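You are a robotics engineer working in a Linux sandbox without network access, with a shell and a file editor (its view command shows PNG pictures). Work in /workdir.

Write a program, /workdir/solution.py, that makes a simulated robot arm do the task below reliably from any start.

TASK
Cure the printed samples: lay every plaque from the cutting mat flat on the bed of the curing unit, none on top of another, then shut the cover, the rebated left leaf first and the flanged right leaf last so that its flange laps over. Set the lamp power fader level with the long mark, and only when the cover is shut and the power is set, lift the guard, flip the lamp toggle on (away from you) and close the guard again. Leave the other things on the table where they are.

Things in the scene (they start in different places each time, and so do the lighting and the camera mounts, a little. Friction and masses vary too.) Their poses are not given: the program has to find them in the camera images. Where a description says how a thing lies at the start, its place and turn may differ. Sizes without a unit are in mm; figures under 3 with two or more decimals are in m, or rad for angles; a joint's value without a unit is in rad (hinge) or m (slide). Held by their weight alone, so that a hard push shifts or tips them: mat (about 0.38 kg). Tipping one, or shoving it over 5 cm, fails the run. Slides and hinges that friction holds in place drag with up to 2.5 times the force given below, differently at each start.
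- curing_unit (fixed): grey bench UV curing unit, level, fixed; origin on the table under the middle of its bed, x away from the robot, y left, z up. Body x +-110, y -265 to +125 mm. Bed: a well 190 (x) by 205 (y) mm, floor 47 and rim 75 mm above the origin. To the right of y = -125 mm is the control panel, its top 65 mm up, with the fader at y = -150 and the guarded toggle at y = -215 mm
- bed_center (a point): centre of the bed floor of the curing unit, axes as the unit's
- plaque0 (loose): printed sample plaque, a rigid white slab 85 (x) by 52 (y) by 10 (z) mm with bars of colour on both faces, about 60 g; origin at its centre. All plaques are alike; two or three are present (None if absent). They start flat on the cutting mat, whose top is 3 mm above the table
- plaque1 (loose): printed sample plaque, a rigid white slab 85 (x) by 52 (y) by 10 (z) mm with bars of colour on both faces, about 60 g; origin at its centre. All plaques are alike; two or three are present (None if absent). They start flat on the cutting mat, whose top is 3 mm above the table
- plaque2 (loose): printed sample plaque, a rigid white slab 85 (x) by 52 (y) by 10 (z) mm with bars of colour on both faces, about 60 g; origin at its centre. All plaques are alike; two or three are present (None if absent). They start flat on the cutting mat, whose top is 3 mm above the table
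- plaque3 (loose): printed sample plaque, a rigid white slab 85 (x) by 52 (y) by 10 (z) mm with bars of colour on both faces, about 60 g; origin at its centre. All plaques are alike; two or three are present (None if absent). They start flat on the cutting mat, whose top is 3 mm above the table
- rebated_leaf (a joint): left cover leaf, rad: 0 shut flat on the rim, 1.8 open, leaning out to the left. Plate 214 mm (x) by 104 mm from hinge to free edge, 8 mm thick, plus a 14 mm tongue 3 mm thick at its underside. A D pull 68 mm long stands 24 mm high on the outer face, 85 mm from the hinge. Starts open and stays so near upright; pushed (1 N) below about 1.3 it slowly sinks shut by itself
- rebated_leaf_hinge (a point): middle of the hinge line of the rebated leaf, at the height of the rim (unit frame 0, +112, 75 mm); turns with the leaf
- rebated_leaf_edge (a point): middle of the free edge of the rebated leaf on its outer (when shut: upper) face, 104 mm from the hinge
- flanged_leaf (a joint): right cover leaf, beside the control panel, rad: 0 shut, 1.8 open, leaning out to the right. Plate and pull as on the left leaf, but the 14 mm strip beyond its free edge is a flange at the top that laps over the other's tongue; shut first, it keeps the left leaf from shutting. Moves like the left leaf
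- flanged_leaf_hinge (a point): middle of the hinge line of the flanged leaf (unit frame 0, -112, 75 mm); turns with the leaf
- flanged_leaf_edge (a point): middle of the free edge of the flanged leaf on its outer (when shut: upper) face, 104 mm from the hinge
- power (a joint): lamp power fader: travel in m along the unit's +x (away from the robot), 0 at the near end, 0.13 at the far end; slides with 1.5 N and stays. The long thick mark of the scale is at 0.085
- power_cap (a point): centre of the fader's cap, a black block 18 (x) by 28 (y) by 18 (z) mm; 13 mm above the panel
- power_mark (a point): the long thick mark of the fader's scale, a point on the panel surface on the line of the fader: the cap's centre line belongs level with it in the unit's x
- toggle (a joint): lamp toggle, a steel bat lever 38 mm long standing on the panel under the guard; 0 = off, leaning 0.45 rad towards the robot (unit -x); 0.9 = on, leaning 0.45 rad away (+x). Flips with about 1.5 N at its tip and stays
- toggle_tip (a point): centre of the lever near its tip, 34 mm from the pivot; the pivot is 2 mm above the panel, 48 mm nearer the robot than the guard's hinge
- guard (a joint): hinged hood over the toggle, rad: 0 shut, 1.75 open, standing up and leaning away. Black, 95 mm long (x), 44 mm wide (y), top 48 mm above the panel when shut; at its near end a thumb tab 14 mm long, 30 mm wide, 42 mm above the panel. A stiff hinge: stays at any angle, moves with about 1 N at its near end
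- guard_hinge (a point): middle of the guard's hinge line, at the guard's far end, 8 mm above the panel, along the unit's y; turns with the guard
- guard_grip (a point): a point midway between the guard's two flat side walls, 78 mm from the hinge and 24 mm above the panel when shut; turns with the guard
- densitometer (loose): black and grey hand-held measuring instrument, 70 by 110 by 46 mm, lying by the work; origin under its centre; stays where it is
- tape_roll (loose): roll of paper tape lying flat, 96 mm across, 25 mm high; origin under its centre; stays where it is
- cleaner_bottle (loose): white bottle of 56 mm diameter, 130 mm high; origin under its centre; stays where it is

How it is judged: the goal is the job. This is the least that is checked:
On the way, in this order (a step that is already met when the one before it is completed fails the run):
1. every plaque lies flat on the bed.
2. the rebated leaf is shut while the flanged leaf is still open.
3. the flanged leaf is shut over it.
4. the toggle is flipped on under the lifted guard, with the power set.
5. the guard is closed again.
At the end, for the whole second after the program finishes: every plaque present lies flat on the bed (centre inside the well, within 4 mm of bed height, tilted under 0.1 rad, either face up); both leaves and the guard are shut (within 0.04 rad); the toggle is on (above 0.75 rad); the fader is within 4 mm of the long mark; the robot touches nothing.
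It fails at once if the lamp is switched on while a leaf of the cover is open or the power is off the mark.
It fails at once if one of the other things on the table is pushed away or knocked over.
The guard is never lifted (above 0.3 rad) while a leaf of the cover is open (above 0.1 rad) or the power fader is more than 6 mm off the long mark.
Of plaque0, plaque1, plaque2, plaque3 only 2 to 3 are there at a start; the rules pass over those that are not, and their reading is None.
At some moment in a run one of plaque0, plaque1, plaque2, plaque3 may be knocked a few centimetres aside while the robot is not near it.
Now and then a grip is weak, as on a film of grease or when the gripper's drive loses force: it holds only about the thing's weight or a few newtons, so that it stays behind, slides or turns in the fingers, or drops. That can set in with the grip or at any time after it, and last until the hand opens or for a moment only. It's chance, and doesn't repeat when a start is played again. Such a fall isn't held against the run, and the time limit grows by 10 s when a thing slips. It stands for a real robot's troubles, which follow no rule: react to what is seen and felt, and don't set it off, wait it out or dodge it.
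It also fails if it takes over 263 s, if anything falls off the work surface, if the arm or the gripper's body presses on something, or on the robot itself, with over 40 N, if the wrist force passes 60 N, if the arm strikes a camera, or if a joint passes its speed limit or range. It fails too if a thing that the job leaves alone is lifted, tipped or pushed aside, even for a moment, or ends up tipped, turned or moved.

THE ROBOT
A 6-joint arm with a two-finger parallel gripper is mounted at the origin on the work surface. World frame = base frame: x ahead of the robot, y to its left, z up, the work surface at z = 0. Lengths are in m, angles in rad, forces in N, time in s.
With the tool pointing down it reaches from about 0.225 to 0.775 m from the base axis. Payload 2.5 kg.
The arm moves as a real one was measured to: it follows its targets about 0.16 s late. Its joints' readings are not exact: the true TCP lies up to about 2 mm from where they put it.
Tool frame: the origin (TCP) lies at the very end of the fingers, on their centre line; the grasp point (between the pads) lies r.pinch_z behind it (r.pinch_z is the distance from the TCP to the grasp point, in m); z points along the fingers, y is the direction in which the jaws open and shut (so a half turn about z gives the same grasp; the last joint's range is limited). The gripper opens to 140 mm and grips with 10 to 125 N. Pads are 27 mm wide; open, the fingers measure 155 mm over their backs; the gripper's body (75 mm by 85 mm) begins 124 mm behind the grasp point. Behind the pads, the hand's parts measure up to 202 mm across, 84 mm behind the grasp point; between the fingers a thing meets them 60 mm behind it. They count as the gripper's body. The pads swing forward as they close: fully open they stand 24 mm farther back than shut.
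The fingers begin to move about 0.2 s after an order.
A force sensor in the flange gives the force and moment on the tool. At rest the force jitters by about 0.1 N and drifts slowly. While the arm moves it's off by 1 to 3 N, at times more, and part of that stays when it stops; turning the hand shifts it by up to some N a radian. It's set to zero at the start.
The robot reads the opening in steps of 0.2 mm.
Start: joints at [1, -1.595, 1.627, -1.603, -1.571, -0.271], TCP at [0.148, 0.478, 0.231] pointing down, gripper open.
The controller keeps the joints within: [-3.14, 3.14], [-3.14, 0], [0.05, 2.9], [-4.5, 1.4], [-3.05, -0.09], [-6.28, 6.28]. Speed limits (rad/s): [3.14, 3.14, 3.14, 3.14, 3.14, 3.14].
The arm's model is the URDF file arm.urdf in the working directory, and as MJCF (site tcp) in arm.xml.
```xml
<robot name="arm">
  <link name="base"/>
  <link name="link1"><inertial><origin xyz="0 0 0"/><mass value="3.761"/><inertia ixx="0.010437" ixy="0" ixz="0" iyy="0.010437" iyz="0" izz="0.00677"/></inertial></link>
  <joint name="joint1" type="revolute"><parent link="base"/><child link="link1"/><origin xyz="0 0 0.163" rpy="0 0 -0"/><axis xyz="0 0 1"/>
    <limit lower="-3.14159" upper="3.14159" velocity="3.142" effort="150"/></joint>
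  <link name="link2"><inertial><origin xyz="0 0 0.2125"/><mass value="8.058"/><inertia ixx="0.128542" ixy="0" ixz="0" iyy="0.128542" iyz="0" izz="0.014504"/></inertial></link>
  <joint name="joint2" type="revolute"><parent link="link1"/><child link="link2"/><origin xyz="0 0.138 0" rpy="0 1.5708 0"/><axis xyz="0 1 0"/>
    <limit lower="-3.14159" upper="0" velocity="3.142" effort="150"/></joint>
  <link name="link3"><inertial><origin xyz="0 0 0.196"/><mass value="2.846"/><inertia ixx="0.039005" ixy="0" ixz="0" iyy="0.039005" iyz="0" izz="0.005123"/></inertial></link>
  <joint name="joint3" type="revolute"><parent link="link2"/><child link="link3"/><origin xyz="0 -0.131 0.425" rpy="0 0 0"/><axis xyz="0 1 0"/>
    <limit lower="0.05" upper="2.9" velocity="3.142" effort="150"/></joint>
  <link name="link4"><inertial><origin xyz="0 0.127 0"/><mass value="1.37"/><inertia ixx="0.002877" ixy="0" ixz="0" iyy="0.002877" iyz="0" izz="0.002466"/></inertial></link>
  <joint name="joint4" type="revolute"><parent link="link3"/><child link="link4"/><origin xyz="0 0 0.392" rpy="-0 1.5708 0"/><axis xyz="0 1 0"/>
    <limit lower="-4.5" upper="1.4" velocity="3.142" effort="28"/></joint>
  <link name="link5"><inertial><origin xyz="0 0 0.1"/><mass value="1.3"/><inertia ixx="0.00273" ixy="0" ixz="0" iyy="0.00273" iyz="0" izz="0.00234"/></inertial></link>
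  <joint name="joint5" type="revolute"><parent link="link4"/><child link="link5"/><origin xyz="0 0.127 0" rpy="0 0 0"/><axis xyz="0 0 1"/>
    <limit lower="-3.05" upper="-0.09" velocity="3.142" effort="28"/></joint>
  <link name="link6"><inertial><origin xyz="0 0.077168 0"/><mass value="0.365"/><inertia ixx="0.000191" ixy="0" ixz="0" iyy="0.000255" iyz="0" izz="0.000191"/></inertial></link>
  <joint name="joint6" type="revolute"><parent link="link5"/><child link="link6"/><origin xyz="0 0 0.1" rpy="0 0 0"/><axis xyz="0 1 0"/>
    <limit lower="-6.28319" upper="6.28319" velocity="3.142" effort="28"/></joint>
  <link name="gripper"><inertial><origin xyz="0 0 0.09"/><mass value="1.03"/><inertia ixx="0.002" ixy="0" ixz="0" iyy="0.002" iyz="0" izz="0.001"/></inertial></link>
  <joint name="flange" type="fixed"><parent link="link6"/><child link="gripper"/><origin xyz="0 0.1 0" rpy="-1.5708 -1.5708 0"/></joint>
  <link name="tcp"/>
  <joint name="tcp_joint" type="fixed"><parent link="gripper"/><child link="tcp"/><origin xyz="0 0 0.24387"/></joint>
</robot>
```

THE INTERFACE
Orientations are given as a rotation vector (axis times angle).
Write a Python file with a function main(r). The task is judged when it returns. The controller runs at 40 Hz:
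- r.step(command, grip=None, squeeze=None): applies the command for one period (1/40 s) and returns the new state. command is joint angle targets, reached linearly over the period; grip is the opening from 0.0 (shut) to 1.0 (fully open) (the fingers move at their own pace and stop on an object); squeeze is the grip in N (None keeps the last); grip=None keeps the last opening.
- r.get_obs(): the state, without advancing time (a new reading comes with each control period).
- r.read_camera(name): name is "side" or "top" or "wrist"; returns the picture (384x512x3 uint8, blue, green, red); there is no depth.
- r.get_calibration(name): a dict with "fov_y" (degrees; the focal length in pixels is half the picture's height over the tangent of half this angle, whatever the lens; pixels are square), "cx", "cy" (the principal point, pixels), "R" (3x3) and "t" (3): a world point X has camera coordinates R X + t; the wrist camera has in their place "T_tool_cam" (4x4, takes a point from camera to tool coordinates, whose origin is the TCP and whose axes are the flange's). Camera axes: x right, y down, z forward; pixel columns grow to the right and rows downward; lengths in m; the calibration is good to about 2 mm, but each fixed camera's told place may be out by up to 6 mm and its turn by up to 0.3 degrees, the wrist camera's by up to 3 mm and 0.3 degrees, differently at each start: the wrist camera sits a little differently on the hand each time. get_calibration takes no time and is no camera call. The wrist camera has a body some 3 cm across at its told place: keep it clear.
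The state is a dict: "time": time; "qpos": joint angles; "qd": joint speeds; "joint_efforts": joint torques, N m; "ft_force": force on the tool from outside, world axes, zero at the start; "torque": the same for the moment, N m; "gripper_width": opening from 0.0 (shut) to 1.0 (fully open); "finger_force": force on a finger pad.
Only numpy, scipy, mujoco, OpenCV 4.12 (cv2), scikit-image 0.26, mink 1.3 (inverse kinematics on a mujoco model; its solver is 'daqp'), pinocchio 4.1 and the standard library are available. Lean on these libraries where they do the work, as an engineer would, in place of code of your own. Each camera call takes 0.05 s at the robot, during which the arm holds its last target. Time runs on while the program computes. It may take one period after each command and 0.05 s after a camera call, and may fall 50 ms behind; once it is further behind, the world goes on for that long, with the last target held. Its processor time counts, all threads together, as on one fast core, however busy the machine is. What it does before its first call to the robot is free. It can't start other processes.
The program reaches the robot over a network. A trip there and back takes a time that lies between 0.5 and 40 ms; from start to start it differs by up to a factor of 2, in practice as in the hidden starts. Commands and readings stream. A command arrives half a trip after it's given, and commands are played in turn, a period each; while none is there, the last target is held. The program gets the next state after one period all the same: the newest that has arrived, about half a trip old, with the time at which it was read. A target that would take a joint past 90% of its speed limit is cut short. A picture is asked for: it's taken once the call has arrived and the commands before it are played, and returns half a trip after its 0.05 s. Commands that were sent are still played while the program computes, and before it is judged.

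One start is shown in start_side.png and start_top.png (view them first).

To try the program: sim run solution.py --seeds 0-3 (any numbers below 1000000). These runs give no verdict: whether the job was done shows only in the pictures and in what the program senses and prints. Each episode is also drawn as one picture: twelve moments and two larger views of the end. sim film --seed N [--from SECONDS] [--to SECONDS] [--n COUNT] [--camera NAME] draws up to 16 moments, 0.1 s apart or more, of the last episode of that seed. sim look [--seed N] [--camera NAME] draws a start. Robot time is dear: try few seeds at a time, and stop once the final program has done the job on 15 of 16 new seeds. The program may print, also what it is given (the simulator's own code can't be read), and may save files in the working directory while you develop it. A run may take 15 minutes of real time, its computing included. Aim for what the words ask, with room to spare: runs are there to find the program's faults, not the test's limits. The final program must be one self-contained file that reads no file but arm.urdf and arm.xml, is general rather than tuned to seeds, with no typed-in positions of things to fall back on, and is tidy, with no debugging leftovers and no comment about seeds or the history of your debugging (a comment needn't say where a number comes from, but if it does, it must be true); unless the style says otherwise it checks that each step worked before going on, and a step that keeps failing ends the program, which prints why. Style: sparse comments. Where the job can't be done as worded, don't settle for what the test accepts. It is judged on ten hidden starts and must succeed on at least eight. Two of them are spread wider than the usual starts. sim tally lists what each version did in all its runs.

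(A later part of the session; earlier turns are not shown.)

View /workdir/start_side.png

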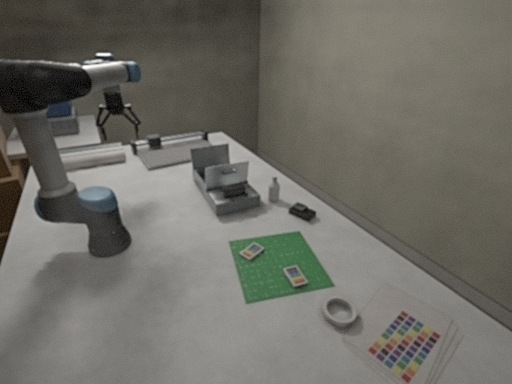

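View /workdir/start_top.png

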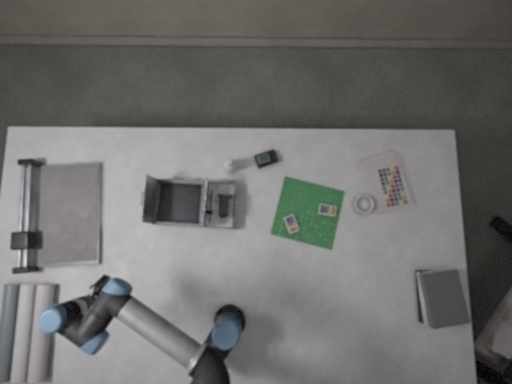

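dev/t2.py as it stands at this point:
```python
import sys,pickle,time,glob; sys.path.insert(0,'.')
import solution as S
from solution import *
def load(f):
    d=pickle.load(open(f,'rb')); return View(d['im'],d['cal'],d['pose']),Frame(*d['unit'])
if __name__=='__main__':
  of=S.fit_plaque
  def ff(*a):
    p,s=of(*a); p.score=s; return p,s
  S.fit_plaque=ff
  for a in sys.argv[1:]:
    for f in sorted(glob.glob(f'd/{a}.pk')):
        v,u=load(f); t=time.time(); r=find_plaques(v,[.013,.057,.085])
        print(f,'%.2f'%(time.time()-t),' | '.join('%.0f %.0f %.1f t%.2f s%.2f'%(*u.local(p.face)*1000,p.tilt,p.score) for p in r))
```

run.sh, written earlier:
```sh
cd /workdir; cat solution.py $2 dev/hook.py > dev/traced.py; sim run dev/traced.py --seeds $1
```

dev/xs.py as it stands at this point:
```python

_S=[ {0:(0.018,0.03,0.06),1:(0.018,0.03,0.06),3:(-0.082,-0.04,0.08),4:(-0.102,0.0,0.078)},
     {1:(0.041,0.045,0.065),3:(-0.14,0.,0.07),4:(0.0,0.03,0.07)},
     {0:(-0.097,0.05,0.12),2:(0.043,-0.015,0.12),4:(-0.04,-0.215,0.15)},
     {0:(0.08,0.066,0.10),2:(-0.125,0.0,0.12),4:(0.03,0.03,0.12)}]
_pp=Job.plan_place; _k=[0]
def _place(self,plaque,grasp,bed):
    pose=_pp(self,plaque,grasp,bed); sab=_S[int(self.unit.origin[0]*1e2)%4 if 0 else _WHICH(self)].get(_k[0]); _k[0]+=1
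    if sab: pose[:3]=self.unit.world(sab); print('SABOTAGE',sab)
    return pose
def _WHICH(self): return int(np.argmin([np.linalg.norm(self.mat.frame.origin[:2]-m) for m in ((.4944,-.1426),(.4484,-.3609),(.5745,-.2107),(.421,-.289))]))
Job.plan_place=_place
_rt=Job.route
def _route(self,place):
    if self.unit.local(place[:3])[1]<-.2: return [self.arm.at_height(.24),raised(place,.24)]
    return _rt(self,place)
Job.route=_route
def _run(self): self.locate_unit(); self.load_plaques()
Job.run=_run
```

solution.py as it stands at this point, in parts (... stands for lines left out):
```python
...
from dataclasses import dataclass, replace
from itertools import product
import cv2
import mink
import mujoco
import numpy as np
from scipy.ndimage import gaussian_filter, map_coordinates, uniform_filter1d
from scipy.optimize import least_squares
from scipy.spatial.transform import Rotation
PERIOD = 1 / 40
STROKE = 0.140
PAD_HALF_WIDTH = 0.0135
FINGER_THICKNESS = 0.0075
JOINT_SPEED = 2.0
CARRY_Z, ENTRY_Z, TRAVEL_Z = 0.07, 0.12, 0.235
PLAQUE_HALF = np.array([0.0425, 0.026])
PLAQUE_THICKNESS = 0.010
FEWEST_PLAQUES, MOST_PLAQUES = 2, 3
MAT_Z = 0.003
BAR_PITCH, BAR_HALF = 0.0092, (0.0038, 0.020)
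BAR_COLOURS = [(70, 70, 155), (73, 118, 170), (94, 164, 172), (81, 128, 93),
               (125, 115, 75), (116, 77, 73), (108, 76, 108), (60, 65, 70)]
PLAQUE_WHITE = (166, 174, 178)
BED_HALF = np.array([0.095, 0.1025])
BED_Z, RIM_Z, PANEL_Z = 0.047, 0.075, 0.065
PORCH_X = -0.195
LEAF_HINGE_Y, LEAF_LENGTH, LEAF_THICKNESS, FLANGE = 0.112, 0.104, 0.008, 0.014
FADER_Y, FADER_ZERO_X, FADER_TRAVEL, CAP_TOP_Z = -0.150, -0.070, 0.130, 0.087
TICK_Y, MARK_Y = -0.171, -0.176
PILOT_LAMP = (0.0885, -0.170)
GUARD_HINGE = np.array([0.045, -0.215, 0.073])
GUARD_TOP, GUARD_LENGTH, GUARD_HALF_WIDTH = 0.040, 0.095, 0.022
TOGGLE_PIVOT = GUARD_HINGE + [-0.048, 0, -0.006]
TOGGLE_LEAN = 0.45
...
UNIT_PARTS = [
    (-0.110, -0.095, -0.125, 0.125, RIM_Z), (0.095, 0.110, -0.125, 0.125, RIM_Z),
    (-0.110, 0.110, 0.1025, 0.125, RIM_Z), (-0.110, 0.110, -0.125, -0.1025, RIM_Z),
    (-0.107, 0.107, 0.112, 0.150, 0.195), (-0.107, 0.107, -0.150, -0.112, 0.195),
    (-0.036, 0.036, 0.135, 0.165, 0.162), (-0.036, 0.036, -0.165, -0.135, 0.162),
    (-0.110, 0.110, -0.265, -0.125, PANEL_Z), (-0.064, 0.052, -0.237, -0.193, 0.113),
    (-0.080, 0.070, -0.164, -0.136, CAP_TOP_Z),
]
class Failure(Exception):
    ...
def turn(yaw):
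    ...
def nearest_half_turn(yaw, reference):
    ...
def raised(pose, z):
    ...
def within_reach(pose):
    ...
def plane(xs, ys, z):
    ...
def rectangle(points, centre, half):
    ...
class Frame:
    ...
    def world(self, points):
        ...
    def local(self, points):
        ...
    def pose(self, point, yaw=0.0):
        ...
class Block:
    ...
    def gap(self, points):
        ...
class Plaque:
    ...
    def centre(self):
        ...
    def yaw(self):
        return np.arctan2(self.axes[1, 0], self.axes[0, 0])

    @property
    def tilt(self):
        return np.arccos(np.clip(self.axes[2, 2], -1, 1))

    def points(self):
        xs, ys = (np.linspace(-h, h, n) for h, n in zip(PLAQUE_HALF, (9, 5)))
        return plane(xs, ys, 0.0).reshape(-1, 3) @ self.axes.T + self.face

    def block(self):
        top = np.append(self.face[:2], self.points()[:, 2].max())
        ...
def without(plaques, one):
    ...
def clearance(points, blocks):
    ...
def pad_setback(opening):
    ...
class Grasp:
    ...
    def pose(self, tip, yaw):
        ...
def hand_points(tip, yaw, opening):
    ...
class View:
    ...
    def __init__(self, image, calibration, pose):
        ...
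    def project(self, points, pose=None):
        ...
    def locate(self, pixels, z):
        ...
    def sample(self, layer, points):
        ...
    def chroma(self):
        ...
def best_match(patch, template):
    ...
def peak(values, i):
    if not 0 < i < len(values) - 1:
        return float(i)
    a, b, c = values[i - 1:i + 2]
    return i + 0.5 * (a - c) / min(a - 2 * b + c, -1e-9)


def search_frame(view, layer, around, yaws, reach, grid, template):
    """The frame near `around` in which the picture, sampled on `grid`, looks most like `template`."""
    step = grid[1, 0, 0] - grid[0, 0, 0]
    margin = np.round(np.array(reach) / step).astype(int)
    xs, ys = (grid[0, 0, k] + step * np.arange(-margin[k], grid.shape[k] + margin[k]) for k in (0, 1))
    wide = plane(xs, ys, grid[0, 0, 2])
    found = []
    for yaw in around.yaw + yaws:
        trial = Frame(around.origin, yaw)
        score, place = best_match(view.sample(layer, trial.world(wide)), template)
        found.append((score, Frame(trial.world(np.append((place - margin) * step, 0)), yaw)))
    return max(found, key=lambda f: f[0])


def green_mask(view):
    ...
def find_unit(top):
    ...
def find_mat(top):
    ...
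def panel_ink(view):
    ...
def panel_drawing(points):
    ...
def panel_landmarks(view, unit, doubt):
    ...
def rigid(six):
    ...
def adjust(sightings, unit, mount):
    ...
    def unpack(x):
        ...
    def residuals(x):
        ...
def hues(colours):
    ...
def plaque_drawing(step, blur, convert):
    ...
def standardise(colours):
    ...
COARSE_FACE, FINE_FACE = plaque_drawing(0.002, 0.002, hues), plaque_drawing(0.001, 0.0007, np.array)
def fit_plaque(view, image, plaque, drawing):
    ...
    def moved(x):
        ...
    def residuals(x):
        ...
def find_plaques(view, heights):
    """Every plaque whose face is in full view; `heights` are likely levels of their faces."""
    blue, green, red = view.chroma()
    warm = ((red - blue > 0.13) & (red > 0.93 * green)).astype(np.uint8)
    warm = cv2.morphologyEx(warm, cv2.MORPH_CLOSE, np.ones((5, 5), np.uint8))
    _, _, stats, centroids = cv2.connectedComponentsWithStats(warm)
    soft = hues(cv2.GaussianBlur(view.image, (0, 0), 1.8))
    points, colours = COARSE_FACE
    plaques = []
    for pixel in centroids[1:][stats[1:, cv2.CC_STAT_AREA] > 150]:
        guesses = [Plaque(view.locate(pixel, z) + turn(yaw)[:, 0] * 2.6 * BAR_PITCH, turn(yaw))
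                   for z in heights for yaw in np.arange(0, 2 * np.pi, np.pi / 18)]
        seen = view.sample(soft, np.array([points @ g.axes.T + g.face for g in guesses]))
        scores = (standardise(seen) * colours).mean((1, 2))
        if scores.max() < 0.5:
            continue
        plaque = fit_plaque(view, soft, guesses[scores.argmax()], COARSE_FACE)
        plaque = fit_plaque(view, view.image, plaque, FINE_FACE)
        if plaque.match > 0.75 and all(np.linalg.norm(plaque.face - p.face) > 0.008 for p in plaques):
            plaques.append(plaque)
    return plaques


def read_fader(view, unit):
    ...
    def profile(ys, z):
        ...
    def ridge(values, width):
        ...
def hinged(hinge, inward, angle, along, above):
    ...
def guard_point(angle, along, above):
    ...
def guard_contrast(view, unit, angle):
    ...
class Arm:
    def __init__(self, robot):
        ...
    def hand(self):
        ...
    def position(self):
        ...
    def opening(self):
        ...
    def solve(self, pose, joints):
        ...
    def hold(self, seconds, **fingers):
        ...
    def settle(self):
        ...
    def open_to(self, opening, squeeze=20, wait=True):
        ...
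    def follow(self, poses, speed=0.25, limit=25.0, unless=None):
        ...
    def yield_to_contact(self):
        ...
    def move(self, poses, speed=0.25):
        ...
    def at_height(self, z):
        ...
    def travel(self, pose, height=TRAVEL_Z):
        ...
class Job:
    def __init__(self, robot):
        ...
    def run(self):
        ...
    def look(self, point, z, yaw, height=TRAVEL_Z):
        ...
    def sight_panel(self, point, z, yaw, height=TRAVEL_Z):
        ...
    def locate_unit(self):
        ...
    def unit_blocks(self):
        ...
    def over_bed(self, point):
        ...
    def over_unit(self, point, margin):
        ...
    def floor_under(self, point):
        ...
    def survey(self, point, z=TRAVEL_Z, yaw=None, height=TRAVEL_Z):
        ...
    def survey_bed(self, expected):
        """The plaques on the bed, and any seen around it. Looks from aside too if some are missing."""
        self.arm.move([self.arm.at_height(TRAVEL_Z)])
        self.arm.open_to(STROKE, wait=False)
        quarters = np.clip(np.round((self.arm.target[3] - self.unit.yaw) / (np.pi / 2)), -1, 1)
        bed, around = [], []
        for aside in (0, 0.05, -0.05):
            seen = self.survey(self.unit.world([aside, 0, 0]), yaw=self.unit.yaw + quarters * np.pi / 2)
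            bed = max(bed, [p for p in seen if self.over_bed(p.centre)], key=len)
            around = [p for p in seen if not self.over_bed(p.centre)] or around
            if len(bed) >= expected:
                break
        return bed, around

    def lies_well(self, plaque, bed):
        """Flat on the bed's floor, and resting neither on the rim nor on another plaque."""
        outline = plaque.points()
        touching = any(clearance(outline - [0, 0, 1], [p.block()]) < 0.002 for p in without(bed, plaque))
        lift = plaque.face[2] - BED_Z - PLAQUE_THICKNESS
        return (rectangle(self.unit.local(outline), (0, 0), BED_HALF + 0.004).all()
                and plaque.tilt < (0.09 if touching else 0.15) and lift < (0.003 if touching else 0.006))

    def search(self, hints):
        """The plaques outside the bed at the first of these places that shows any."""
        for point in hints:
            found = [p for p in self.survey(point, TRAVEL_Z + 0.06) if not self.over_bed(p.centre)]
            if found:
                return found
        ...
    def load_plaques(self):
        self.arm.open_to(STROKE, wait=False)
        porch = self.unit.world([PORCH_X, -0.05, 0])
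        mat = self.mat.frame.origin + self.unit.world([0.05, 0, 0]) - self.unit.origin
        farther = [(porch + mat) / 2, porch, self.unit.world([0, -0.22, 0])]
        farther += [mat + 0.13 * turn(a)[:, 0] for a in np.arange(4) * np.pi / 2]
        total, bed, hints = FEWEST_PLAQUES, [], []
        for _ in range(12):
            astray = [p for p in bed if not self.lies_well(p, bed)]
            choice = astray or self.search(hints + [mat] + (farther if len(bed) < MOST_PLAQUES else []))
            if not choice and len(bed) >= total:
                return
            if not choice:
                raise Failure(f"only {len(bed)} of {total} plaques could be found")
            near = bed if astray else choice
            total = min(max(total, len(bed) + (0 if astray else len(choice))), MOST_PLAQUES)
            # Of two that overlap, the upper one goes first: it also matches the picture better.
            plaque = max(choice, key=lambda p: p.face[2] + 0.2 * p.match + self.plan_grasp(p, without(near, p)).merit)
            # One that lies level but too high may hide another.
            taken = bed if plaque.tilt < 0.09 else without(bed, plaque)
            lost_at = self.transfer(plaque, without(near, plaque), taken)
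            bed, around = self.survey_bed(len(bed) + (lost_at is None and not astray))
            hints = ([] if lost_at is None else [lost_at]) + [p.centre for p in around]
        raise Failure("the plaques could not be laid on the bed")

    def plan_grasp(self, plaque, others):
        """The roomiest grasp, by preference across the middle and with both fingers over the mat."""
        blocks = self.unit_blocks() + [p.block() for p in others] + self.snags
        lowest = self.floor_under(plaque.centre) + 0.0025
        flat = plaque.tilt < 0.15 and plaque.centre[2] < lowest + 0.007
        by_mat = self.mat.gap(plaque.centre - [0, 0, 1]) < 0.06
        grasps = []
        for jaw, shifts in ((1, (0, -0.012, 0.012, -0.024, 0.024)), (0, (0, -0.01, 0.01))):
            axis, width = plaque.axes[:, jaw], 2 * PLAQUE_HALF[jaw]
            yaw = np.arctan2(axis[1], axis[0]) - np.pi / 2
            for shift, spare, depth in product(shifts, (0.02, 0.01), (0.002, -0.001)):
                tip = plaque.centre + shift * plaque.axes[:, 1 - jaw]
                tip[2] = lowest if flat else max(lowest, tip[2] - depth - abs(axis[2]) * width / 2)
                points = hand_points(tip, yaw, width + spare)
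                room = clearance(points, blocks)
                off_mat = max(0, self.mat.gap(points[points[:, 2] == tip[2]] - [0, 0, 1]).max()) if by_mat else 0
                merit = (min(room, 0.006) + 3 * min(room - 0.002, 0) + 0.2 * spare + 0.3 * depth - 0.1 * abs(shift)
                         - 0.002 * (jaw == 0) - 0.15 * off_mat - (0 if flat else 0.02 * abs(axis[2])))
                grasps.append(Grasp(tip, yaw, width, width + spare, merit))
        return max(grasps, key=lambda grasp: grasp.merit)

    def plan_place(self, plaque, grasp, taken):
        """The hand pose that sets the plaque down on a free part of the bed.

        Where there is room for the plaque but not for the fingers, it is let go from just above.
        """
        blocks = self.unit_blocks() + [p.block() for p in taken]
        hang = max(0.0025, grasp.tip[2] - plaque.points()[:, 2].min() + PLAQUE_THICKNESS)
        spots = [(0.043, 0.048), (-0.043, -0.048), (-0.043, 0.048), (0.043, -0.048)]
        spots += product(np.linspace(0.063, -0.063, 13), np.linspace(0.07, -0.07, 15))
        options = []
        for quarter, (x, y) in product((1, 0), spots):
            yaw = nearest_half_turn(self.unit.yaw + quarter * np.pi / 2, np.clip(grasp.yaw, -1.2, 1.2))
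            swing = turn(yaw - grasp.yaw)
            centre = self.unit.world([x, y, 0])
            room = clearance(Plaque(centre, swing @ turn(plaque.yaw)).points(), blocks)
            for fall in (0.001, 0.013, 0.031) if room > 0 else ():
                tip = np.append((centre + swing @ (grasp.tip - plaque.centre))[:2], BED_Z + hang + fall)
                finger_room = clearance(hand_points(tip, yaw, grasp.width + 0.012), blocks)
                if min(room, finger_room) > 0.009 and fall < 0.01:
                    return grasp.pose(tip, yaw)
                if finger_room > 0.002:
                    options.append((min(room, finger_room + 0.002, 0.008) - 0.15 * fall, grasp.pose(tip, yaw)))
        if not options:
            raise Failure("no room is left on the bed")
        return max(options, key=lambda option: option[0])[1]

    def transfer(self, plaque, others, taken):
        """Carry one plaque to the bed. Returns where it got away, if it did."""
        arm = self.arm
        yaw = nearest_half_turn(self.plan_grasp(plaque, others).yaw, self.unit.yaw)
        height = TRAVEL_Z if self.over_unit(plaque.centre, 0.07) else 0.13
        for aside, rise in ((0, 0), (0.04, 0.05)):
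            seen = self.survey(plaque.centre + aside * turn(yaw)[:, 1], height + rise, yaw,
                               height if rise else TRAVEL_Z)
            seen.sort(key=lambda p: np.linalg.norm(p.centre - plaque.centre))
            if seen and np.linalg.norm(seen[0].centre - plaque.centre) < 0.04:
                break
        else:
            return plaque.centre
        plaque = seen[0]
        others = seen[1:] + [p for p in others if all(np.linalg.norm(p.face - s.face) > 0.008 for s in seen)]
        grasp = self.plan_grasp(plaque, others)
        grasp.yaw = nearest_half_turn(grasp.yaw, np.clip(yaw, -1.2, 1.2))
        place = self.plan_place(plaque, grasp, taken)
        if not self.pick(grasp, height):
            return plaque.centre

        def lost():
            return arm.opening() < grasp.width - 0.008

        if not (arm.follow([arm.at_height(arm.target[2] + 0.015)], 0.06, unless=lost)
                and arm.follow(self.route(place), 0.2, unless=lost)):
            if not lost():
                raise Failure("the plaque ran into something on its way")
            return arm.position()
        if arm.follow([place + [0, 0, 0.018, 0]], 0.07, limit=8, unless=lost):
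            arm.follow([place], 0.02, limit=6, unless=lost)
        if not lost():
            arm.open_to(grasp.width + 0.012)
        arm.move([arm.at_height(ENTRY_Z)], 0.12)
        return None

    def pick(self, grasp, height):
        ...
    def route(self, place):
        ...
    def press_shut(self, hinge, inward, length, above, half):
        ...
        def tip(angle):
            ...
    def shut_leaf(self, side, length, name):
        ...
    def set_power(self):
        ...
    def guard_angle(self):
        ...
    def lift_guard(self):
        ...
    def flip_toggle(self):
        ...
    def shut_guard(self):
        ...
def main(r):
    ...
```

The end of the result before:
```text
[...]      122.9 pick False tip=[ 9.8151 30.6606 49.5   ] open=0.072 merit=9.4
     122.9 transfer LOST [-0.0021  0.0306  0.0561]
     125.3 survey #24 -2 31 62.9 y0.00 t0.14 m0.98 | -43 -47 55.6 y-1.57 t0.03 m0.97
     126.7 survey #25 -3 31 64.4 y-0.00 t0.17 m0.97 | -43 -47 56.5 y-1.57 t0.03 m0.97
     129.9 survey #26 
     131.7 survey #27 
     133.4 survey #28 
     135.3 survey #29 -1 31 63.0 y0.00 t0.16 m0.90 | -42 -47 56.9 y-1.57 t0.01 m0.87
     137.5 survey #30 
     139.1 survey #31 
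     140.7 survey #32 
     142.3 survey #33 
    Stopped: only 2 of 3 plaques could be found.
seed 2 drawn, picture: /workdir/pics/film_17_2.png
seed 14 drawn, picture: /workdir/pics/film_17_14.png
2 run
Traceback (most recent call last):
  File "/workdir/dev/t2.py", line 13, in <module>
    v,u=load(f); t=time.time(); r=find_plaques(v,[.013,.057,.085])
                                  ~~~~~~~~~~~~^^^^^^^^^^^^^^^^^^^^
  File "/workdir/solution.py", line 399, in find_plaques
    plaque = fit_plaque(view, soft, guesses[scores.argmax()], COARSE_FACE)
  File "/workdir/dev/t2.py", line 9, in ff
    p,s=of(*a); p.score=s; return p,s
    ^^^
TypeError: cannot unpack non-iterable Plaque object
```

```bash
cd /workdir; cat > dev/t8.py <<'E'
import sys; sys.path.insert(0,'dev')
from t2 import *
of=S.fit_plaque; R=[]
def ff(v,im,p,d):
    q=of(v,im,p,d)
    if d is COARSE_FACE: ff.c=q.match
    else: R.append((round(q.match,2),round(ff.c,2),f,(u.local(q.face)*1000).round().tolist(),round(q.tilt,2)))
    return q
S.fit_plaque=ff
for f in sorted(sum((glob.glob(f'd/{a}.pk') for a in sys.argv[1:]),[])):
    v,u=load(f); find_plaques(v,[.013,.057,.085])
print(len(R))
for r in sorted(R)[:45]: print(*r)
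E
python3 dev/t8.py '????_??'
```

```text
226
0.31 0.73 d/7681_33.pk [-128.0, -780.0, 239.0] 0.82
0.31 0.73 d/7681_33.pk [-100.0, -825.0, 171.0] 0.62
0.35 0.84 d/7681_29.pk [68.0, 30.0, 86.0] 1.01
0.44 0.86 d/8718_14.pk [-183.0, 86.0, -206.0] 0.23
0.46 0.79 d/8718_10.pk [14.0, -65.0, 236.0] 1.02
0.48 0.95 d/3336_19.pk [-55.0, -20.0, 56.0] 0.01
0.56 0.88 d/6262_00.pk [-117.0, -606.0, -73.0] 1.22
0.58 0.73 d/7681_07.pk [-280.0, -430.0, 37.0] 0.22
0.58 0.86 d/3336_15.pk [-44.0, -16.0, 176.0] 0.99
0.58 0.87 d/3336_14.pk [-59.0, -17.0, 174.0] 1.02
0.59 0.87 d/3336_17.pk [-71.0, -26.0, 169.0] 1.02
0.6 0.87 d/3336_16.pk [-74.0, -17.0, 168.0] 1.05
0.6 0.94 d/7681_09.pk [60.0, 47.0, 66.0] 1.04
0.65 0.91 d/3336_01.pk [-25.0, -526.0, 57.0] 0.36
0.68 0.95 d/6402_07.pk [-130.0, -459.0, 11.0] 0.03
0.68 0.95 d/7681_20.pk [48.0, 47.0, 53.0] 0.42
0.68 0.95 d/7681_22.pk [49.0, 47.0, 54.0] 0.4
0.7 0.97 d/8828_04.pk [-71.0, -454.0, -19.0] 0.21
0.71 0.95 d/7681_08.pk [61.0, 48.0, 51.0] 1.09
0.71 0.95 d/7681_21.pk [46.0, 48.0, 53.0] 0.31
0.71 0.96 d/7681_23.pk [46.0, 47.0, 58.0] 0.33
0.72 0.95 d/7681_24.pk [46.0, 47.0, 55.0] 0.27
0.72 0.95 d/7681_25.pk [46.0, 47.0, 58.0] 0.3
0.74 0.93 d/6402_04.pk [38.0, -504.0, 15.0] 0.1
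0.74 0.94 d/6402_01.pk [36.0, -511.0, 11.0] 0.03
0.75 0.93 d/8828_00.pk [-175.0, -536.0, 6.0] 0.05
0.77 0.94 d/7681_11.pk [60.0, 48.0, 50.0] 1.08
0.82 0.87 d/8718_12.pk [45.0, 51.0, 51.0] 0.03
0.82 0.93 d/6402_12.pk [44.0, 51.0, 48.0] 0.06
0.82 0.99 d/3336_30.pk [-37.0, 61.0, 52.0] 0.55
0.84 0.94 d/3336_10.pk [-9.0, -442.0, 40.0] 0.36
0.85 0.97 d/7681_15.pk [-139.0, 6.0, 10.0] 0.02
0.87 0.98 d/3336_20.pk [22.0, 31.0, 54.0] 0.42
0.87 0.99 d/6262_04.pk [-232.0, -579.0, 11.0] 0.05
0.87 0.99 d/7681_29.pk [-42.0, -47.0, 57.0] 0.01
0.88 0.97 d/7681_16.pk [-142.0, 7.0, 14.0] 0.36
0.88 0.99 d/3336_21.pk [21.0, 31.0, 57.0] 0.47
0.88 0.99 d/3336_23.pk [21.0, 31.0, 57.0] 0.46
0.89 0.96 d/6402_11.pk [44.0, 50.0, 49.0] 0.58
0.89 0.98 d/3336_22.pk [22.0, 31.0, 54.0] 0.47
0.89 0.99 d/3336_24.pk [21.0, 30.0, 56.0] 0.32
0.89 0.99 d/3336_28.pk [22.0, 30.0, 59.0] 0.37
0.9 0.95 d/7681_29.pk [-1.0, 31.0, 63.0] 0.16
0.9 0.99 d/3336_18.pk [-67.0, -19.0, 53.0] 0.56
0.9 0.99 d/3336_25.pk [21.0, 30.0, 57.0] 0.36
```

```bash
cd /workdir; python3 - <<'E'
s=open('solution.py').read()
def rep(a,b):
    global s
    assert s.count(a)==1,a
    s=s.replace(a,b)
def cut(a,b,new):
    global s
    i=s.index(a); j=s.index(b,i); s=s[:i]+new+s[j:]
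rep('''        if plaque.match > 0.75 and''','''        if plaque.match < 0.92:  # partly hidden, which feigns a tilt
            plaque.axes = turn(plaque.yaw)
        if plaque.match > 0.75 and''')
rep("Every plaque whose face is in full view;","Every plaque whose face is mostly in view;")
rep('''    def points(self):''','''    def lies_on(self, floor):
        """Resting even partly on another plaque, it would score 2 or more."""
        return (self.face[2] - floor - PLAQUE_THICKNESS) / 0.005 + self.tilt / 0.12 < 1.35

    def points(self):''')
cut("        touching = any","    def search",'''        overlaps = any(clearance(outline - [0, 0, 1], [p.block()]) < -0.004 for p in without(bed, plaque))
        inside = rectangle(self.unit.local(outline), (0, 0), BED_HALF + 0.004).all()
        return inside and plaque.lies_on(BED_Z) and not overlaps

''')
rep('''        lowest = self.floor_under(plaque.centre) + 0.0025
        flat = plaque.tilt < 0.15 and plaque.centre[2] < lowest + 0.007
''','''        floor = self.floor_under(plaque.centre)
        lowest, flat = floor + 0.0025, plaque.lies_on(floor)
''')
cut("            near = bed if astray","            bed, around =",'''            total = min(max(total, len(bed) + (0 if astray else len(choice))), MOST_PLAQUES)
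            plaque, others, taken = self.choose(choice, bed if astray else choice, bed)
            adds_one = not self.over_bed(plaque.centre)
            lost_at = self.transfer(plaque, others, taken)
''')
rep("(lost_at is None and not astray)","(adds_one and lost_at is None)")
rep('''    def plan_grasp(''','''    def choose(self, choice, near, bed):
        """The plaque to move next, its neighbours, and the plaques that take up room on the bed."""
        # Of two that overlap, the upper one goes first: it also matches the picture better.
        plaque = max(choice, key=lambda p: p.face[2] + 0.2 * p.match + self.plan_grasp(p, without(near, p)).merit)
        others = without(near, plaque)
        grasp = self.plan_grasp(plaque, others)
        # One that lies badly on the bed may hide another, so its own place is avoided if possible.
        for taken in (bed, without(bed, plaque)):
            if self.plan_place(plaque, grasp, taken) is not None:
                return plaque, others, taken
        in_the_way = min(without(bed, plaque), key=lambda p: np.linalg.norm(self.unit.local(p.centre)[:2]))
        return in_the_way, without(bed, in_the_way), without(bed, in_the_way)

    def plan_grasp(''')
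rep('''        if not options:
            raise Failure("no room is left on the bed")
        return max(options, key=lambda option: option[0])[1]''','''        return max(options, key=lambda option: option[0])[1] if options else None''')
rep("on a free part of the bed.\n","on a free part of the bed, or None.\n")
rep("if not self.pick(grasp, height):","if place is None or not self.pick(grasp, height):")
open('solution.py','w').write(s)
E
bash dev/run.sh 2,14 dev/xs.py | grep -v open_to
```

```text
seed 2: ran (105.4 s, 2.57 s of it while the program computed)
  peaks (forces smoothed over 0.04 s; joint_speed as a share of its limit): {'wrist_N': 5.23, 'joint_speed': 0.49}
  printed:
    tag 3336 rough [0.5297 0.3233 0.    ] -0.14 mat [ 0.4944 -0.1426  0.003 ]
       9.6 locate_unit [0.5233 0.3089 0.    ] -0.109 n=[9, 9, 9] dm=[ 1.4558 -0.5738 -1.5146]
      11.8 survey #3 87 -514 13.2 y2.29 t0.03 m0.98 | -22 -562 12.2 y-2.13 t0.00 m0.98 | -13 -431 10.0 y-0.39 t0.02 m0.97
    SABOTAGE (0.018, 0.03, 0.06)
      14.0 survey #4 88 -513 13.5 y2.29 t0.03 m0.98 | -22 -562 12.7 y-2.13 t0.00 m0.98 | -12 -430 11.8 y-0.39 t0.01 m0.98
    SABOTAGE (0.018, 0.03, 0.06)
      18.2 pick True tip=[  87.4691 -513.2559    5.5   ] open=0.072 merit=10.6
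      28.4 transfer ok
      30.3 survey #5 18 30 58.0 y1.57 t0.00 m0.95
      33.2 survey #6 -22 -562 12.4 y-2.13 t0.00 m0.98 | -13 -431 9.8 y-0.39 t0.02 m0.97
      35.6 survey #7 -9 -441 40.0 y-0.46 t0.00 m0.84 | -22 -563 12.7 y-2.13 t0.03 m0.97
    SABOTAGE (-0.082, -0.04, 0.08)
      40.0 pick True tip=[ -21.7581 -562.8521    5.5   ] open=0.072 merit=10.6
      40.7 follow stopped at [ -21.7581 -562.8521   18.0558] w=0.0
      40.7 transfer LOST [-0.0217 -0.5629  0.0179]
      45.1 survey #8 17 31 57.8 y1.57 t0.07 m0.94
      48.0 survey #9 -21 -563 12.3 y-2.13 t0.02 m0.98 | -11 -432 13.2 y-0.39 t0.02 m0.97
    SABOTAGE (-0.102, 0.0, 0.078)
      50.4 survey #10 -9 -442 39.3 y-0.46 t0.00 m0.84 | -22 -563 12.1 y-2.13 t0.03 m0.98
      54.7 pick True tip=[ -21.6947 -562.948     5.5   ] open=0.072 merit=10.6
      64.2 transfer ok
      66.3 survey #11 17 30 58.8 y1.57 t0.12 m0.94 | -71 -19 54.3 y-1.57 t0.03 m0.97
      67.5 survey #12 17 31 58.7 y1.57 t0.04 m0.95 | -71 -18 57.5 y-1.57 t0.01 m0.97
      71.9 pick True tip=[17.4277 31.1393 49.5   ] open=0.072 merit=10.6
      78.3 transfer ok
      80.6 survey #13 39 -39 57.1 y-0.01 t0.06 m0.98 | -71 -18 56.6 y-1.57 t0.01 m0.98
      83.3 survey #14 -13 -431 10.1 y-0.39 t0.02 m0.97
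      85.0 survey #15 -13 -431 11.8 y-0.39 t0.05 m0.98
      89.0 pick True tip=[ -13.1116 -431.1936    5.5   ] open=0.072 merit=10.6
      99.0 transfer ok
     101.0 survey #16 39 -39 56.7 y-0.01 t0.04 m0.98 | -71 -19 56.5 y-1.57 t0.03 m0.97 | 44 47 56.9 y-1.57 t0.03 m0.95
     104.0 survey #17 
seed 14: ran (112.77 s, 2.12 s of it while the program computed)
  peaks (forces smoothed over 0.04 s; joint_speed as a share of its limit): {'wrist_N': 24.37, 'joint_speed': 0.42}
  printed:
    tag 7681 rough [0.6327 0.152  0.    ] 0.02 mat [ 0.4484 -0.3609  0.003 ]
      10.6 locate_unit [0.6374 0.1482 0.    ] 0.078 n=[9, 9, 9] dm=[ 0.6271  0.0574 -0.2557]
      13.1 survey #3 -156 -586 11.2 y-2.68 t0.02 m0.98 | -171 -478 12.3 y3.01 t0.01 m0.97 | -298 -418 10.9 y1.54 t0.02 m0.97
      14.8 survey #4 -156 -586 12.5 y-2.68 t0.01 m0.98 | -172 -478 12.3 y3.01 t0.03 m0.98 | -298 -419 12.5 y1.54 t0.01 m0.98
    SABOTAGE (0.041, 0.045, 0.065)
      19.0 pick True tip=[-171.6841 -478.2765    5.5   ] open=0.072 merit=10.6
      28.9 transfer ok
      30.9 survey #5 41 45 56.9 y1.58 t0.02 m0.98
      34.2 survey #6 -156 -586 11.2 y-2.68 t0.02 m0.98 | -298 -419 11.5 y1.54 t0.01 m0.97
      36.1 survey #7 -155 -586 11.5 y-2.68 t0.06 m0.98
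    SABOTAGE (-0.14, 0.0, 0.07)
      40.4 pick True tip=[-155.6848 -585.7691    5.5   ] open=0.072 merit=10.6
      47.6 follow stopped at [-139.8957   -0.0117   72.0181] w=50.5
      49.0 transfer ok
      51.5 survey #8 -168 34 9.7 y-1.58 t0.03 m0.96 | 41 46 58.0 y1.58 t0.04 m0.98
      52.7 survey #9 -168 35 10.3 y-1.57 t0.02 m0.96 | 41 46 55.2 y1.57 t0.03 m0.98
      54.1 survey #10 -167 34 10.2 y-1.57 t0.02 m0.96 | 41 45 56.3 y1.58 t0.02 m0.98
      56.5 survey #11 -167 33 10.9 y-1.57 t0.07 m0.96
    SABOTAGE (0.0, 0.03, 0.07)
      58.9 survey #12 -168 33 10.7 y-1.57 t0.03 m0.96 | 40 44 56.0 y1.58 t0.00 m0.97
      63.4 pick True tip=[-167.8756   32.5461    2.5   ] open=0.062 merit=8.6
      70.6 transfer ok
      72.7 survey #13 41 46 57.6 y1.58 t0.06 m0.98 | -44 -48 55.1 y-1.57 t0.03 m0.97
      75.6 survey #14 -298 -419 11.6 y1.54 t0.02 m0.97
      78.4 survey #15 -299 -420 11.9 y1.55 t0.00 m0.97
      82.4 pick True tip=[-298.652  -419.9412    5.5   ] open=0.072 merit=10.6
      83.2 follow stopped at [-298.652  -419.9412   18.2701] w=0.0
      83.2 transfer LOST [-0.2986 -0.42    0.0181]
      87.4 survey #16 41 46 55.5 y1.58 t0.05 m0.98 | -43 -47 57.1 y-1.57 t0.03 m0.97
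      90.3 survey #17 -299 -420 12.2 y1.55 t0.02 m0.97
      93.1 survey #18 -299 -420 12.0 y1.55 t0.03 m0.97
      97.2 pick True tip=[-298.8219 -419.7194    5.5   ] open=0.072 merit=10.6
     106.2 transfer ok
     108.4 survey #19 -43 48 55.3 y1.57 t0.02 m0.97 | 41 46 55.2 y1.58 t0.03 m0.98 | -43 -48 56.6 y-1.57 t0.01 m0.97
     111.4 survey #20 
seed 2 drawn, picture: /workdir/pics/film_19_2.png
seed 14 drawn, picture: /workdir/pics/film_19_14.png
2 run
```

```bash
cd /workdir; python3 - <<'E'
s=open('dev/xs.py').read()
s=s.replace("    pose=_pp(self,plaque,grasp,bed); sab","    import sys\n    pose=_pp(self,plaque,grasp,bed)\n    if sys._getframe(1).f_code.co_name!='transfer' or pose is None: return pose\n    sab")
open('dev/xs.py','w').write(s)
E
bash dev/run.sh 2,14 dev/xs.py | grep -v open_to | grep -v 'survey #[0-9]* $' | cut -c1-150; rm -f d/????_*; bash dev/run.sh 100-107 > o1.txt; grep -vE 'survey|open_to|pick True|transfer ok|press_shut True|flip_toggle' o1.txt | cut -c1-140
```

```text
seed 2: ran (88.66 s, 2.65 s of it while the program computed)
  peaks (forces smoothed over 0.04 s; joint_speed as a share of its limit): {'wrist_N': 16.03, 'joint_speed': 0.49}
  printed:
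    tag 3336 rough [0.5297 0.3233 0.    ] -0.14 mat [ 0.4944 -0.1426  0.003 ]
       9.6 locate_unit [0.5233 0.3089 0.    ] -0.109 n=[9, 9, 9] dm=[ 1.4701 -0.5603 -1.5365]
      11.8 survey #3 87 -514 13.2 y2.29 t0.03 m0.98 | -22 -562 12.4 y-2.13 t0.00 m0.98 | -13 -431 10.3 y-0.39 t0.02 m0.97
      14.0 survey #4 88 -513 13.5 y2.29 t0.03 m0.98 | -22 -562 12.8 y-2.13 t0.00 m0.98 | -12 -430 12.0 y-0.39 t0.01 m0.98
    SABOTAGE (0.018, 0.03, 0.06)
      18.2 pick True tip=[  87.5008 -513.2597    5.5   ] open=0.072 merit=10.6
      28.4 transfer ok
      30.3 survey #5 18 30 57.5 y1.57 t0.01 m0.95
      33.2 survey #6 -22 -562 12.5 y-2.13 t0.00 m0.98 | -13 -431 9.7 y-0.39 t0.02 m0.97
      35.7 survey #7 -9 -441 38.5 y-0.46 t0.00 m0.84 | -22 -563 12.9 y-2.13 t0.02 m0.97
    SABOTAGE (0.018, 0.03, 0.06)
      40.0 pick True tip=[ -21.6907 -562.81      5.5   ] open=0.072 merit=10.6
      50.0 transfer ok
      52.1 survey #8 -21 60 64.3 y-1.57 t0.27 m0.94 | 22 31 58.9 y1.57 t0.00 m0.85
      53.5 survey #9 -24 60 63.6 y-1.57 t0.28 m0.95 | 20 30 55.0 y1.56 t0.00 m0.90
      57.6 follow stopped at [-22.1897  59.8223  51.2597] w=72.0
      58.5 pick True tip=[-22.1924  59.8423  52.6012] open=0.072 merit=-17.3
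      59.6 follow stopped at [-22.1897  59.8223  61.7597] w=31.0
      59.6 transfer LOST [-0.0213  0.0602  0.0629]
      62.1 survey #10 64 50 57.8 y-1.54 t0.04 m0.94 | 11 31 58.2 y1.59 t0.11 m0.94
      64.5 survey #11 64 50 58.4 y-1.54 t0.03 m0.94 | 11 31 58.1 y1.59 t0.07 m0.95
      67.5 survey #12 -13 -431 10.3 y-0.39 t0.02 m0.97
      69.4 survey #13 -13 -431 12.0 y-0.39 t0.04 m0.98
    SABOTAGE (-0.082, -0.04, 0.08)
      73.6 pick True tip=[ -13.0232 -431.2228    5.5   ] open=0.072 merit=10.6
      81.9 transfer ok
      84.3 survey #14 -65 -40 56.4 y-1.69 t0.01 m0.97 | 11 31 55.9 y1.59 t0.08 m0.95 | 64 50 57.8 y-1.54 t0.01 m0.93
seed 14: ran (136.72 s, 3.79 s of it while the program computed)
  peaks (forces smoothed over 0.04 s; joint_speed as a share of its limit): {'wrist_N': 24.16, 'joint_speed': 0.42}
  printed:
    tag 7681 rough [0.6327 0.152  0.    ] 0.02 mat [ 0.4484 -0.3609  0.003 ]
      10.5 locate_unit [0.6374 0.1482 0.    ] 0.078 n=[9, 9, 9] dm=[ 0.6164  0.046  -0.311 ]
      13.1 survey #3 -156 -586 11.4 y-2.68 t0.02 m0.98 | -171 -478 12.5 y3.01 t0.01 m0.97 | -298 -418 10.8 y1.54 t0.02 m0.97
      14.8 survey #4 -157 -586 12.6 y-2.68 t0.00 m0.98 | -172 -478 12.3 y3.01 t0.03 m0.98 | -298 -419 12.6 y1.54 t0.01 m0.98
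      18.9 pick True tip=[-171.7527 -478.2444    5.5   ] open=0.072 merit=10.6
      29.2 transfer ok
      31.3 survey #5 44 47 54.9 y1.57 t0.03 m0.98
      34.5 survey #6 -156 -586 11.6 y-2.68 t0.02 m0.98 | -298 -418 11.0 y1.54 t0.02 m0.97
      36.4 survey #7 -155 -586 11.8 y-2.68 t0.05 m0.98
    SABOTAGE (0.041, 0.045, 0.065)
      40.6 pick True tip=[-155.6936 -585.7313    5.5   ] open=0.072 merit=10.6
      50.4 transfer ok
      52.7 survey #8 24 57 67.5 y-1.42 t0.03 m0.97
      53.9 survey #9 24 57 68.0 y-1.42 t0.03 m0.97
      55.4 survey #10 23 56 67.2 y-1.42 t0.02 m0.97
      59.0 survey #11 23 57 69.2 y-1.42 t0.06 m0.97
      63.5 pick True tip=[23.455  56.5976 61.3912] open=0.072 merit=10.0
      69.6 transfer ok
      71.9 survey #12 -43 -47 57.5 y-1.57 t0.04 m0.97 | 44 47 57.9 y1.57 t0.01 m0.98
      75.2 survey #13 -298 -418 11.0 y1.54 t0.02 m0.97
      77.9 survey #14 -299 -420 11.6 y1.55 t0.01 m0.98
    SABOTAGE (-0.14, 0.0, 0.07)
      81.9 pick True tip=[-298.7746 -419.899     5.5   ] open=0.072 merit=10.6
      88.4 follow stopped at [-139.887   -0.011   72.02 ] w=50.5
      89.8 transfer ok
      92.3 survey #15 44 47 55.7 y1.57 t0.07 m0.97 | -139 5 10.1 y1.58 t0.00 m0.85 | -43 -47 57.3 y-1.57 t0.02 m0.97
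      93.5 survey #16 44 48 55.5 y1.57 t0.07 m0.98 | -143 6 12.6 y1.57 t0.00 m0.88 | -43 -47 56.3 y-1.57 t0.01 m0.97
      95.0 survey #17 43 47 57.9 y1.57 t0.01 m0.98 | -142 5 10.5 y1.57 t0.30 m0.95 | -43 -48 54.4 y-1.57 t0.05 m0.97
      97.5 survey #18 -44 -48 59.2 y-1.56 t0.04 m0.96 | -139 4 9.7 y1.57 t0.03 m0.95
      98.8 survey #19 -43 -49 56.5 y-1.57 t0.02 m0.96 | -139 4 9.7 y1.57 t0.07 m0.96
    SABOTAGE (0.0, 0.03, 0.07)
     103.5 pick True tip=[-138.6111    4.1596    2.5   ] open=0.105 merit=8.6
     111.7 transfer ok
     113.5 survey #20 -43 -47 56.8 y-1.57 t0.03 m0.97 | -2 30 63.2 y0.00 t0.17 m0.98
     114.8 survey #21 -43 -47 57.7 y-1.57 t0.02 m0.97 | -2 31 62.2 y0.00 t0.16 m0.98
     116.3 survey #22 -43 -48 56.5 y-1.57 t0.04 m0.97 | -2 30 64.3 y0.00 t0.18 m0.98
     118.8 survey #23 -3 31 61.0 y0.00 t0.15 m0.98 | -43 -47 56.5 y-1.57 t0.03 m0.97
     123.4 pick True tip=[ 9.958  30.6387 55.7413] open=0.072 merit=9.3
     130.2 transfer ok
     132.3 survey #24 44 45 56.1 y1.59 t0.03 m0.98 | -43 -47 57.2 y-1.57 t0.02 m0.97 | 43 -48 57.3 y1.55 t0.07 m0.96
seed 2 drawn, picture: /workdir/pics/film_21_2.png
seed 14 drawn, picture: /workdir/pics/film_21_14.png
2 run
seed 100: ran (149.4 s, 1.57 s of it while the program computed)
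  peaks (forces smoothed over 0.04 s; joint_speed as a share of its limit): {'wrist_N': 17.17, 'joint_speed': 0.47}
  printed:
    tag 1920 rough [0.5149 0.1897 0.    ] -0.1 mat [ 0.4233 -0.3133  0.003 ]
      10.0 locate_unit [0.5208 0.203  0.    ] -0.122 n=[9, 9, 8] dm=[ 1.41    0.0488 -1.1097]
      61.7 follow stopped at [  67.7286 -605.3772   18.0558] w=0.0
      61.7 transfer LOST [ 0.0678 -0.6054  0.0178]
     102.1 follow stopped at [-79.9585  33.9126  81.8136] w=0.0
     111.4 follow stopped at [-79.9456 -19.8773  81.8169] w=0.0
     114.6 fader [-18.0306  15.1157]
     120.7 fader [15.6656 15.0569]
     131.4 guard_angle 1.6500000000000001
     137.1 follow stopped at [ -10.2478 -214.9624   90.6247] w=0.0
     146.3 follow stopped at [ -22.0917 -215.0319  111.8646] w=0.0
seed 101: ran (135.07 s, 1.94 s of it while the program computed)
  peaks (forces smoothed over 0.04 s; joint_speed as a share of its limit): {'wrist_N': 15.44, 'joint_speed': 0.44}
  printed:
    tag 6624 rough [0.5785 0.2204 0.    ] 0.02 mat [ 0.4108 -0.3296  0.003 ]
      10.2 locate_unit [0.5732 0.2167 0.    ] 0.016 n=[9, 9, 9] dm=[ 0.9156  0.0356 -0.4191]
      87.2 follow stopped at [-79.9611  33.9047  81.8108] w=0.0
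      96.5 follow stopped at [-79.951  -19.8888  81.8057] w=0.0
      99.7 fader [-40.4552  15.0148]
     106.3 fader [15.4296 15.1527]
     117.1 guard_angle 1.6500000000000001
     122.8 follow stopped at [ -10.0568 -215.0245   90.7172] w=-0.0
     132.0 follow stopped at [ -22.0508 -215.0306  111.84  ] w=0.0
seed 102: ran (127.22 s, 0.98 s of it while the program computed)
  peaks (forces smoothed over 0.04 s; joint_speed as a share of its limit): {'wrist_N': 15.49, 'joint_speed': 0.45}
  printed:
    tag 8707 rough [0.5275 0.239  0.    ] -0.1 mat [ 0.5626 -0.3092  0.003 ]
       9.9 locate_unit [0.5263 0.2278 0.    ] -0.055 n=[8, 9, 8] dm=[-0.9268  0.3189 -2.8733]
      78.8 follow stopped at [-79.954   33.9135  81.7871] w=0.0
      88.1 follow stopped at [-79.9424 -19.8694  81.7822] w=0.0
      91.3 fader [-59.9098  15.1456]
      98.5 fader [15.4905 15.1091]
     109.3 guard_angle 1.6500000000000001
     115.0 follow stopped at [ -10.0503 -214.9845   90.6458] w=0.0
     124.1 follow stopped at [ -22.0461 -215.0288  111.8414] w=0.0
seed 103: ran (136.31 s, 1.44 s of it while the program computed)
  peaks (forces smoothed over 0.04 s; joint_speed as a share of its limit): {'wrist_N': 16.89, 'joint_speed': 0.44}
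  printed:
    tag 4416 rough [0.5423 0.2224 0.    ] 0.1 mat [ 0.4422 -0.3785  0.003 ]
      10.1 locate_unit [0.5362 0.2102 0.    ] 0.077 n=[9, 9, 9] dm=[ 0.7711 -0.9182 -1.3021]
      88.0 follow stopped at [-79.9533  33.901   81.7883] w=0.0
      97.3 follow stopped at [-79.9422 -19.8817  81.7834] w=0.0
     100.5 fader [-59.1217  15.007 ]
     107.6 fader [15.5027 15.1105]
     118.4 guard_angle 1.5750000000000002
     124.0 follow stopped at [ -10.1518 -215.0084   90.6828] w=0.0
     133.2 follow stopped at [ -22.0833 -215.0545  111.8306] w=0.0
seed 104: ran (148.66 s, 1.72 s of it while the program computed)
  peaks (forces smoothed over 0.04 s; joint_speed as a share of its limit): {'wrist_N': 16.51, 'joint_speed': 0.49}
  printed:
    tag 5721 rough [0.5135 0.2922 0.    ] -0.1 mat [ 0.4984 -0.1959  0.003 ]
       9.6 locate_unit [0.5184 0.2874 0.    ] -0.099 n=[9, 9, 9] dm=[ 0.8977  0.6103 -0.5435]
      19.3 follow stopped at [  65.1982 -559.4553   18.2701] w=0.0
      19.3 transfer LOST [ 0.0652 -0.5595  0.018 ]
      43.3 follow stopped at [42.9959 47.9852 50.2567] w=49.7
     100.5 follow stopped at [-79.9646  33.9223  81.7828] w=0.0
     109.8 follow stopped at [-79.9393 -19.8607  81.7836] w=0.0
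     113.0 fader [-52.3044  15.0475]
     120.0 fader [15.4039 15.1001]
     130.7 guard_angle 1.6500000000000001
     136.4 follow stopped at [ -10.2198 -214.8796   90.6457] w=0.0
     145.6 follow stopped at [ -22.1579 -214.9961  111.8404] w=0.0
seed 105: ran (135.95 s, 1.18 s of it while the program computed)
  peaks (forces smoothed over 0.04 s; joint_speed as a share of its limit): {'wrist_N': 14.5, 'joint_speed': 0.47}
  printed:
    tag 4376 rough [0.5651 0.2607 0.    ] -0.06 mat [ 0.5252 -0.1888  0.003 ]
       9.9 locate_unit [0.5546 0.2483 0.    ] -0.003 n=[8, 9, 9] dm=[-0.4138 -1.2171 -0.7807]
      19.2 follow stopped at [-130.4629 -453.1138   18.0558] w=0.0
      19.2 transfer LOST [-0.1304 -0.4531  0.0179]
      88.3 follow stopped at [-79.9629  33.9108  81.7793] w=0.0
      97.6 follow stopped at [-79.9474 -19.8728  81.7788] w=0.0
     100.8 fader [-34.153   15.1011]
     107.2 fader [15.7133 15.0814]
     118.0 guard_angle 1.6500000000000001
     123.7 follow stopped at [ -10.1692 -214.9939   90.6764] w=0.0
     132.8 follow stopped at [ -22.025  -215.026   111.8279] w=0.0
seed 106: ran (123.39 s, 0.97 s of it while the program computed)
  peaks (forces smoothed over 0.04 s; joint_speed as a share of its limit): {'wrist_N': 17.42, 'joint_speed': 0.48}
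  printed:
    tag 1685 rough [0.5804 0.1972 0.    ] -0.02 mat [ 0.4977 -0.2852  0.003 ]
      10.1 locate_unit [0.5764 0.2007 0.    ] -0.018 n=[9, 9, 9] dm=[-0.2892  0.1759 -0.0169]
      76.0 follow stopped at [-79.9518  33.8999  81.7891] w=0.0
      85.3 follow stopped at [-79.9456 -19.8803  81.7784] w=0.0
      88.5 fader [-24.2311  15.1286]
      94.7 fader [15.7687 15.0827]
     105.4 guard_angle 1.6500000000000001
     111.1 follow stopped at [ -10.1487 -214.9769   90.7016] w=0.0
     120.3 follow stopped at [ -22.1256 -215.0486  111.8302] w=-0.0
seed 107: ran (124.52 s, 1.02 s of it while the program computed)
  peaks (forces smoothed over 0.04 s; joint_speed as a share of its limit): {'wrist_N': 15.94, 'joint_speed': 0.47}
  printed:
    tag 7856 rough [0.5527 0.1898 0.    ] 0.06 mat [ 0.4877 -0.3034  0.003 ]
      10.2 locate_unit [0.5497 0.1959 0.    ] 0.051 n=[9, 9, 9] dm=[-0.3338  0.1672 -1.9426]
      76.4 follow stopped at [-79.9515  33.8982  81.7867] w=0.0
      85.7 follow stopped at [-79.9468 -19.8844  81.7805] w=0.0
      88.9 fader [-52.7683  15.1204]
      95.9 fader [15.611  15.0911]
     106.6 guard_angle 1.6500000000000001
     112.3 follow stopped at [ -10.1565 -215.0124   90.6877] w=-0.0
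     121.4 follow stopped at [ -22.0187 -215.0436  111.8333] w=0.0
seed 100 drawn, picture: /workdir/pics/film_29_100.png
seed 101 drawn, picture: /workdir/pics/film_29_101.png
seed 102 drawn, picture: /workdir/pics/film_29_102.png
seed 103 drawn, picture: /workdir/pics/film_29_103.png
seed 104 drawn, picture: /workdir/pics/film_29_104.png
seed 105 drawn, picture: /workdir/pics/film_29_105.png
seed 106 drawn, picture: /workdir/pics/film_29_106.png
seed 107 drawn, picture: /workdir/pics/film_29_107.png
8 run
```

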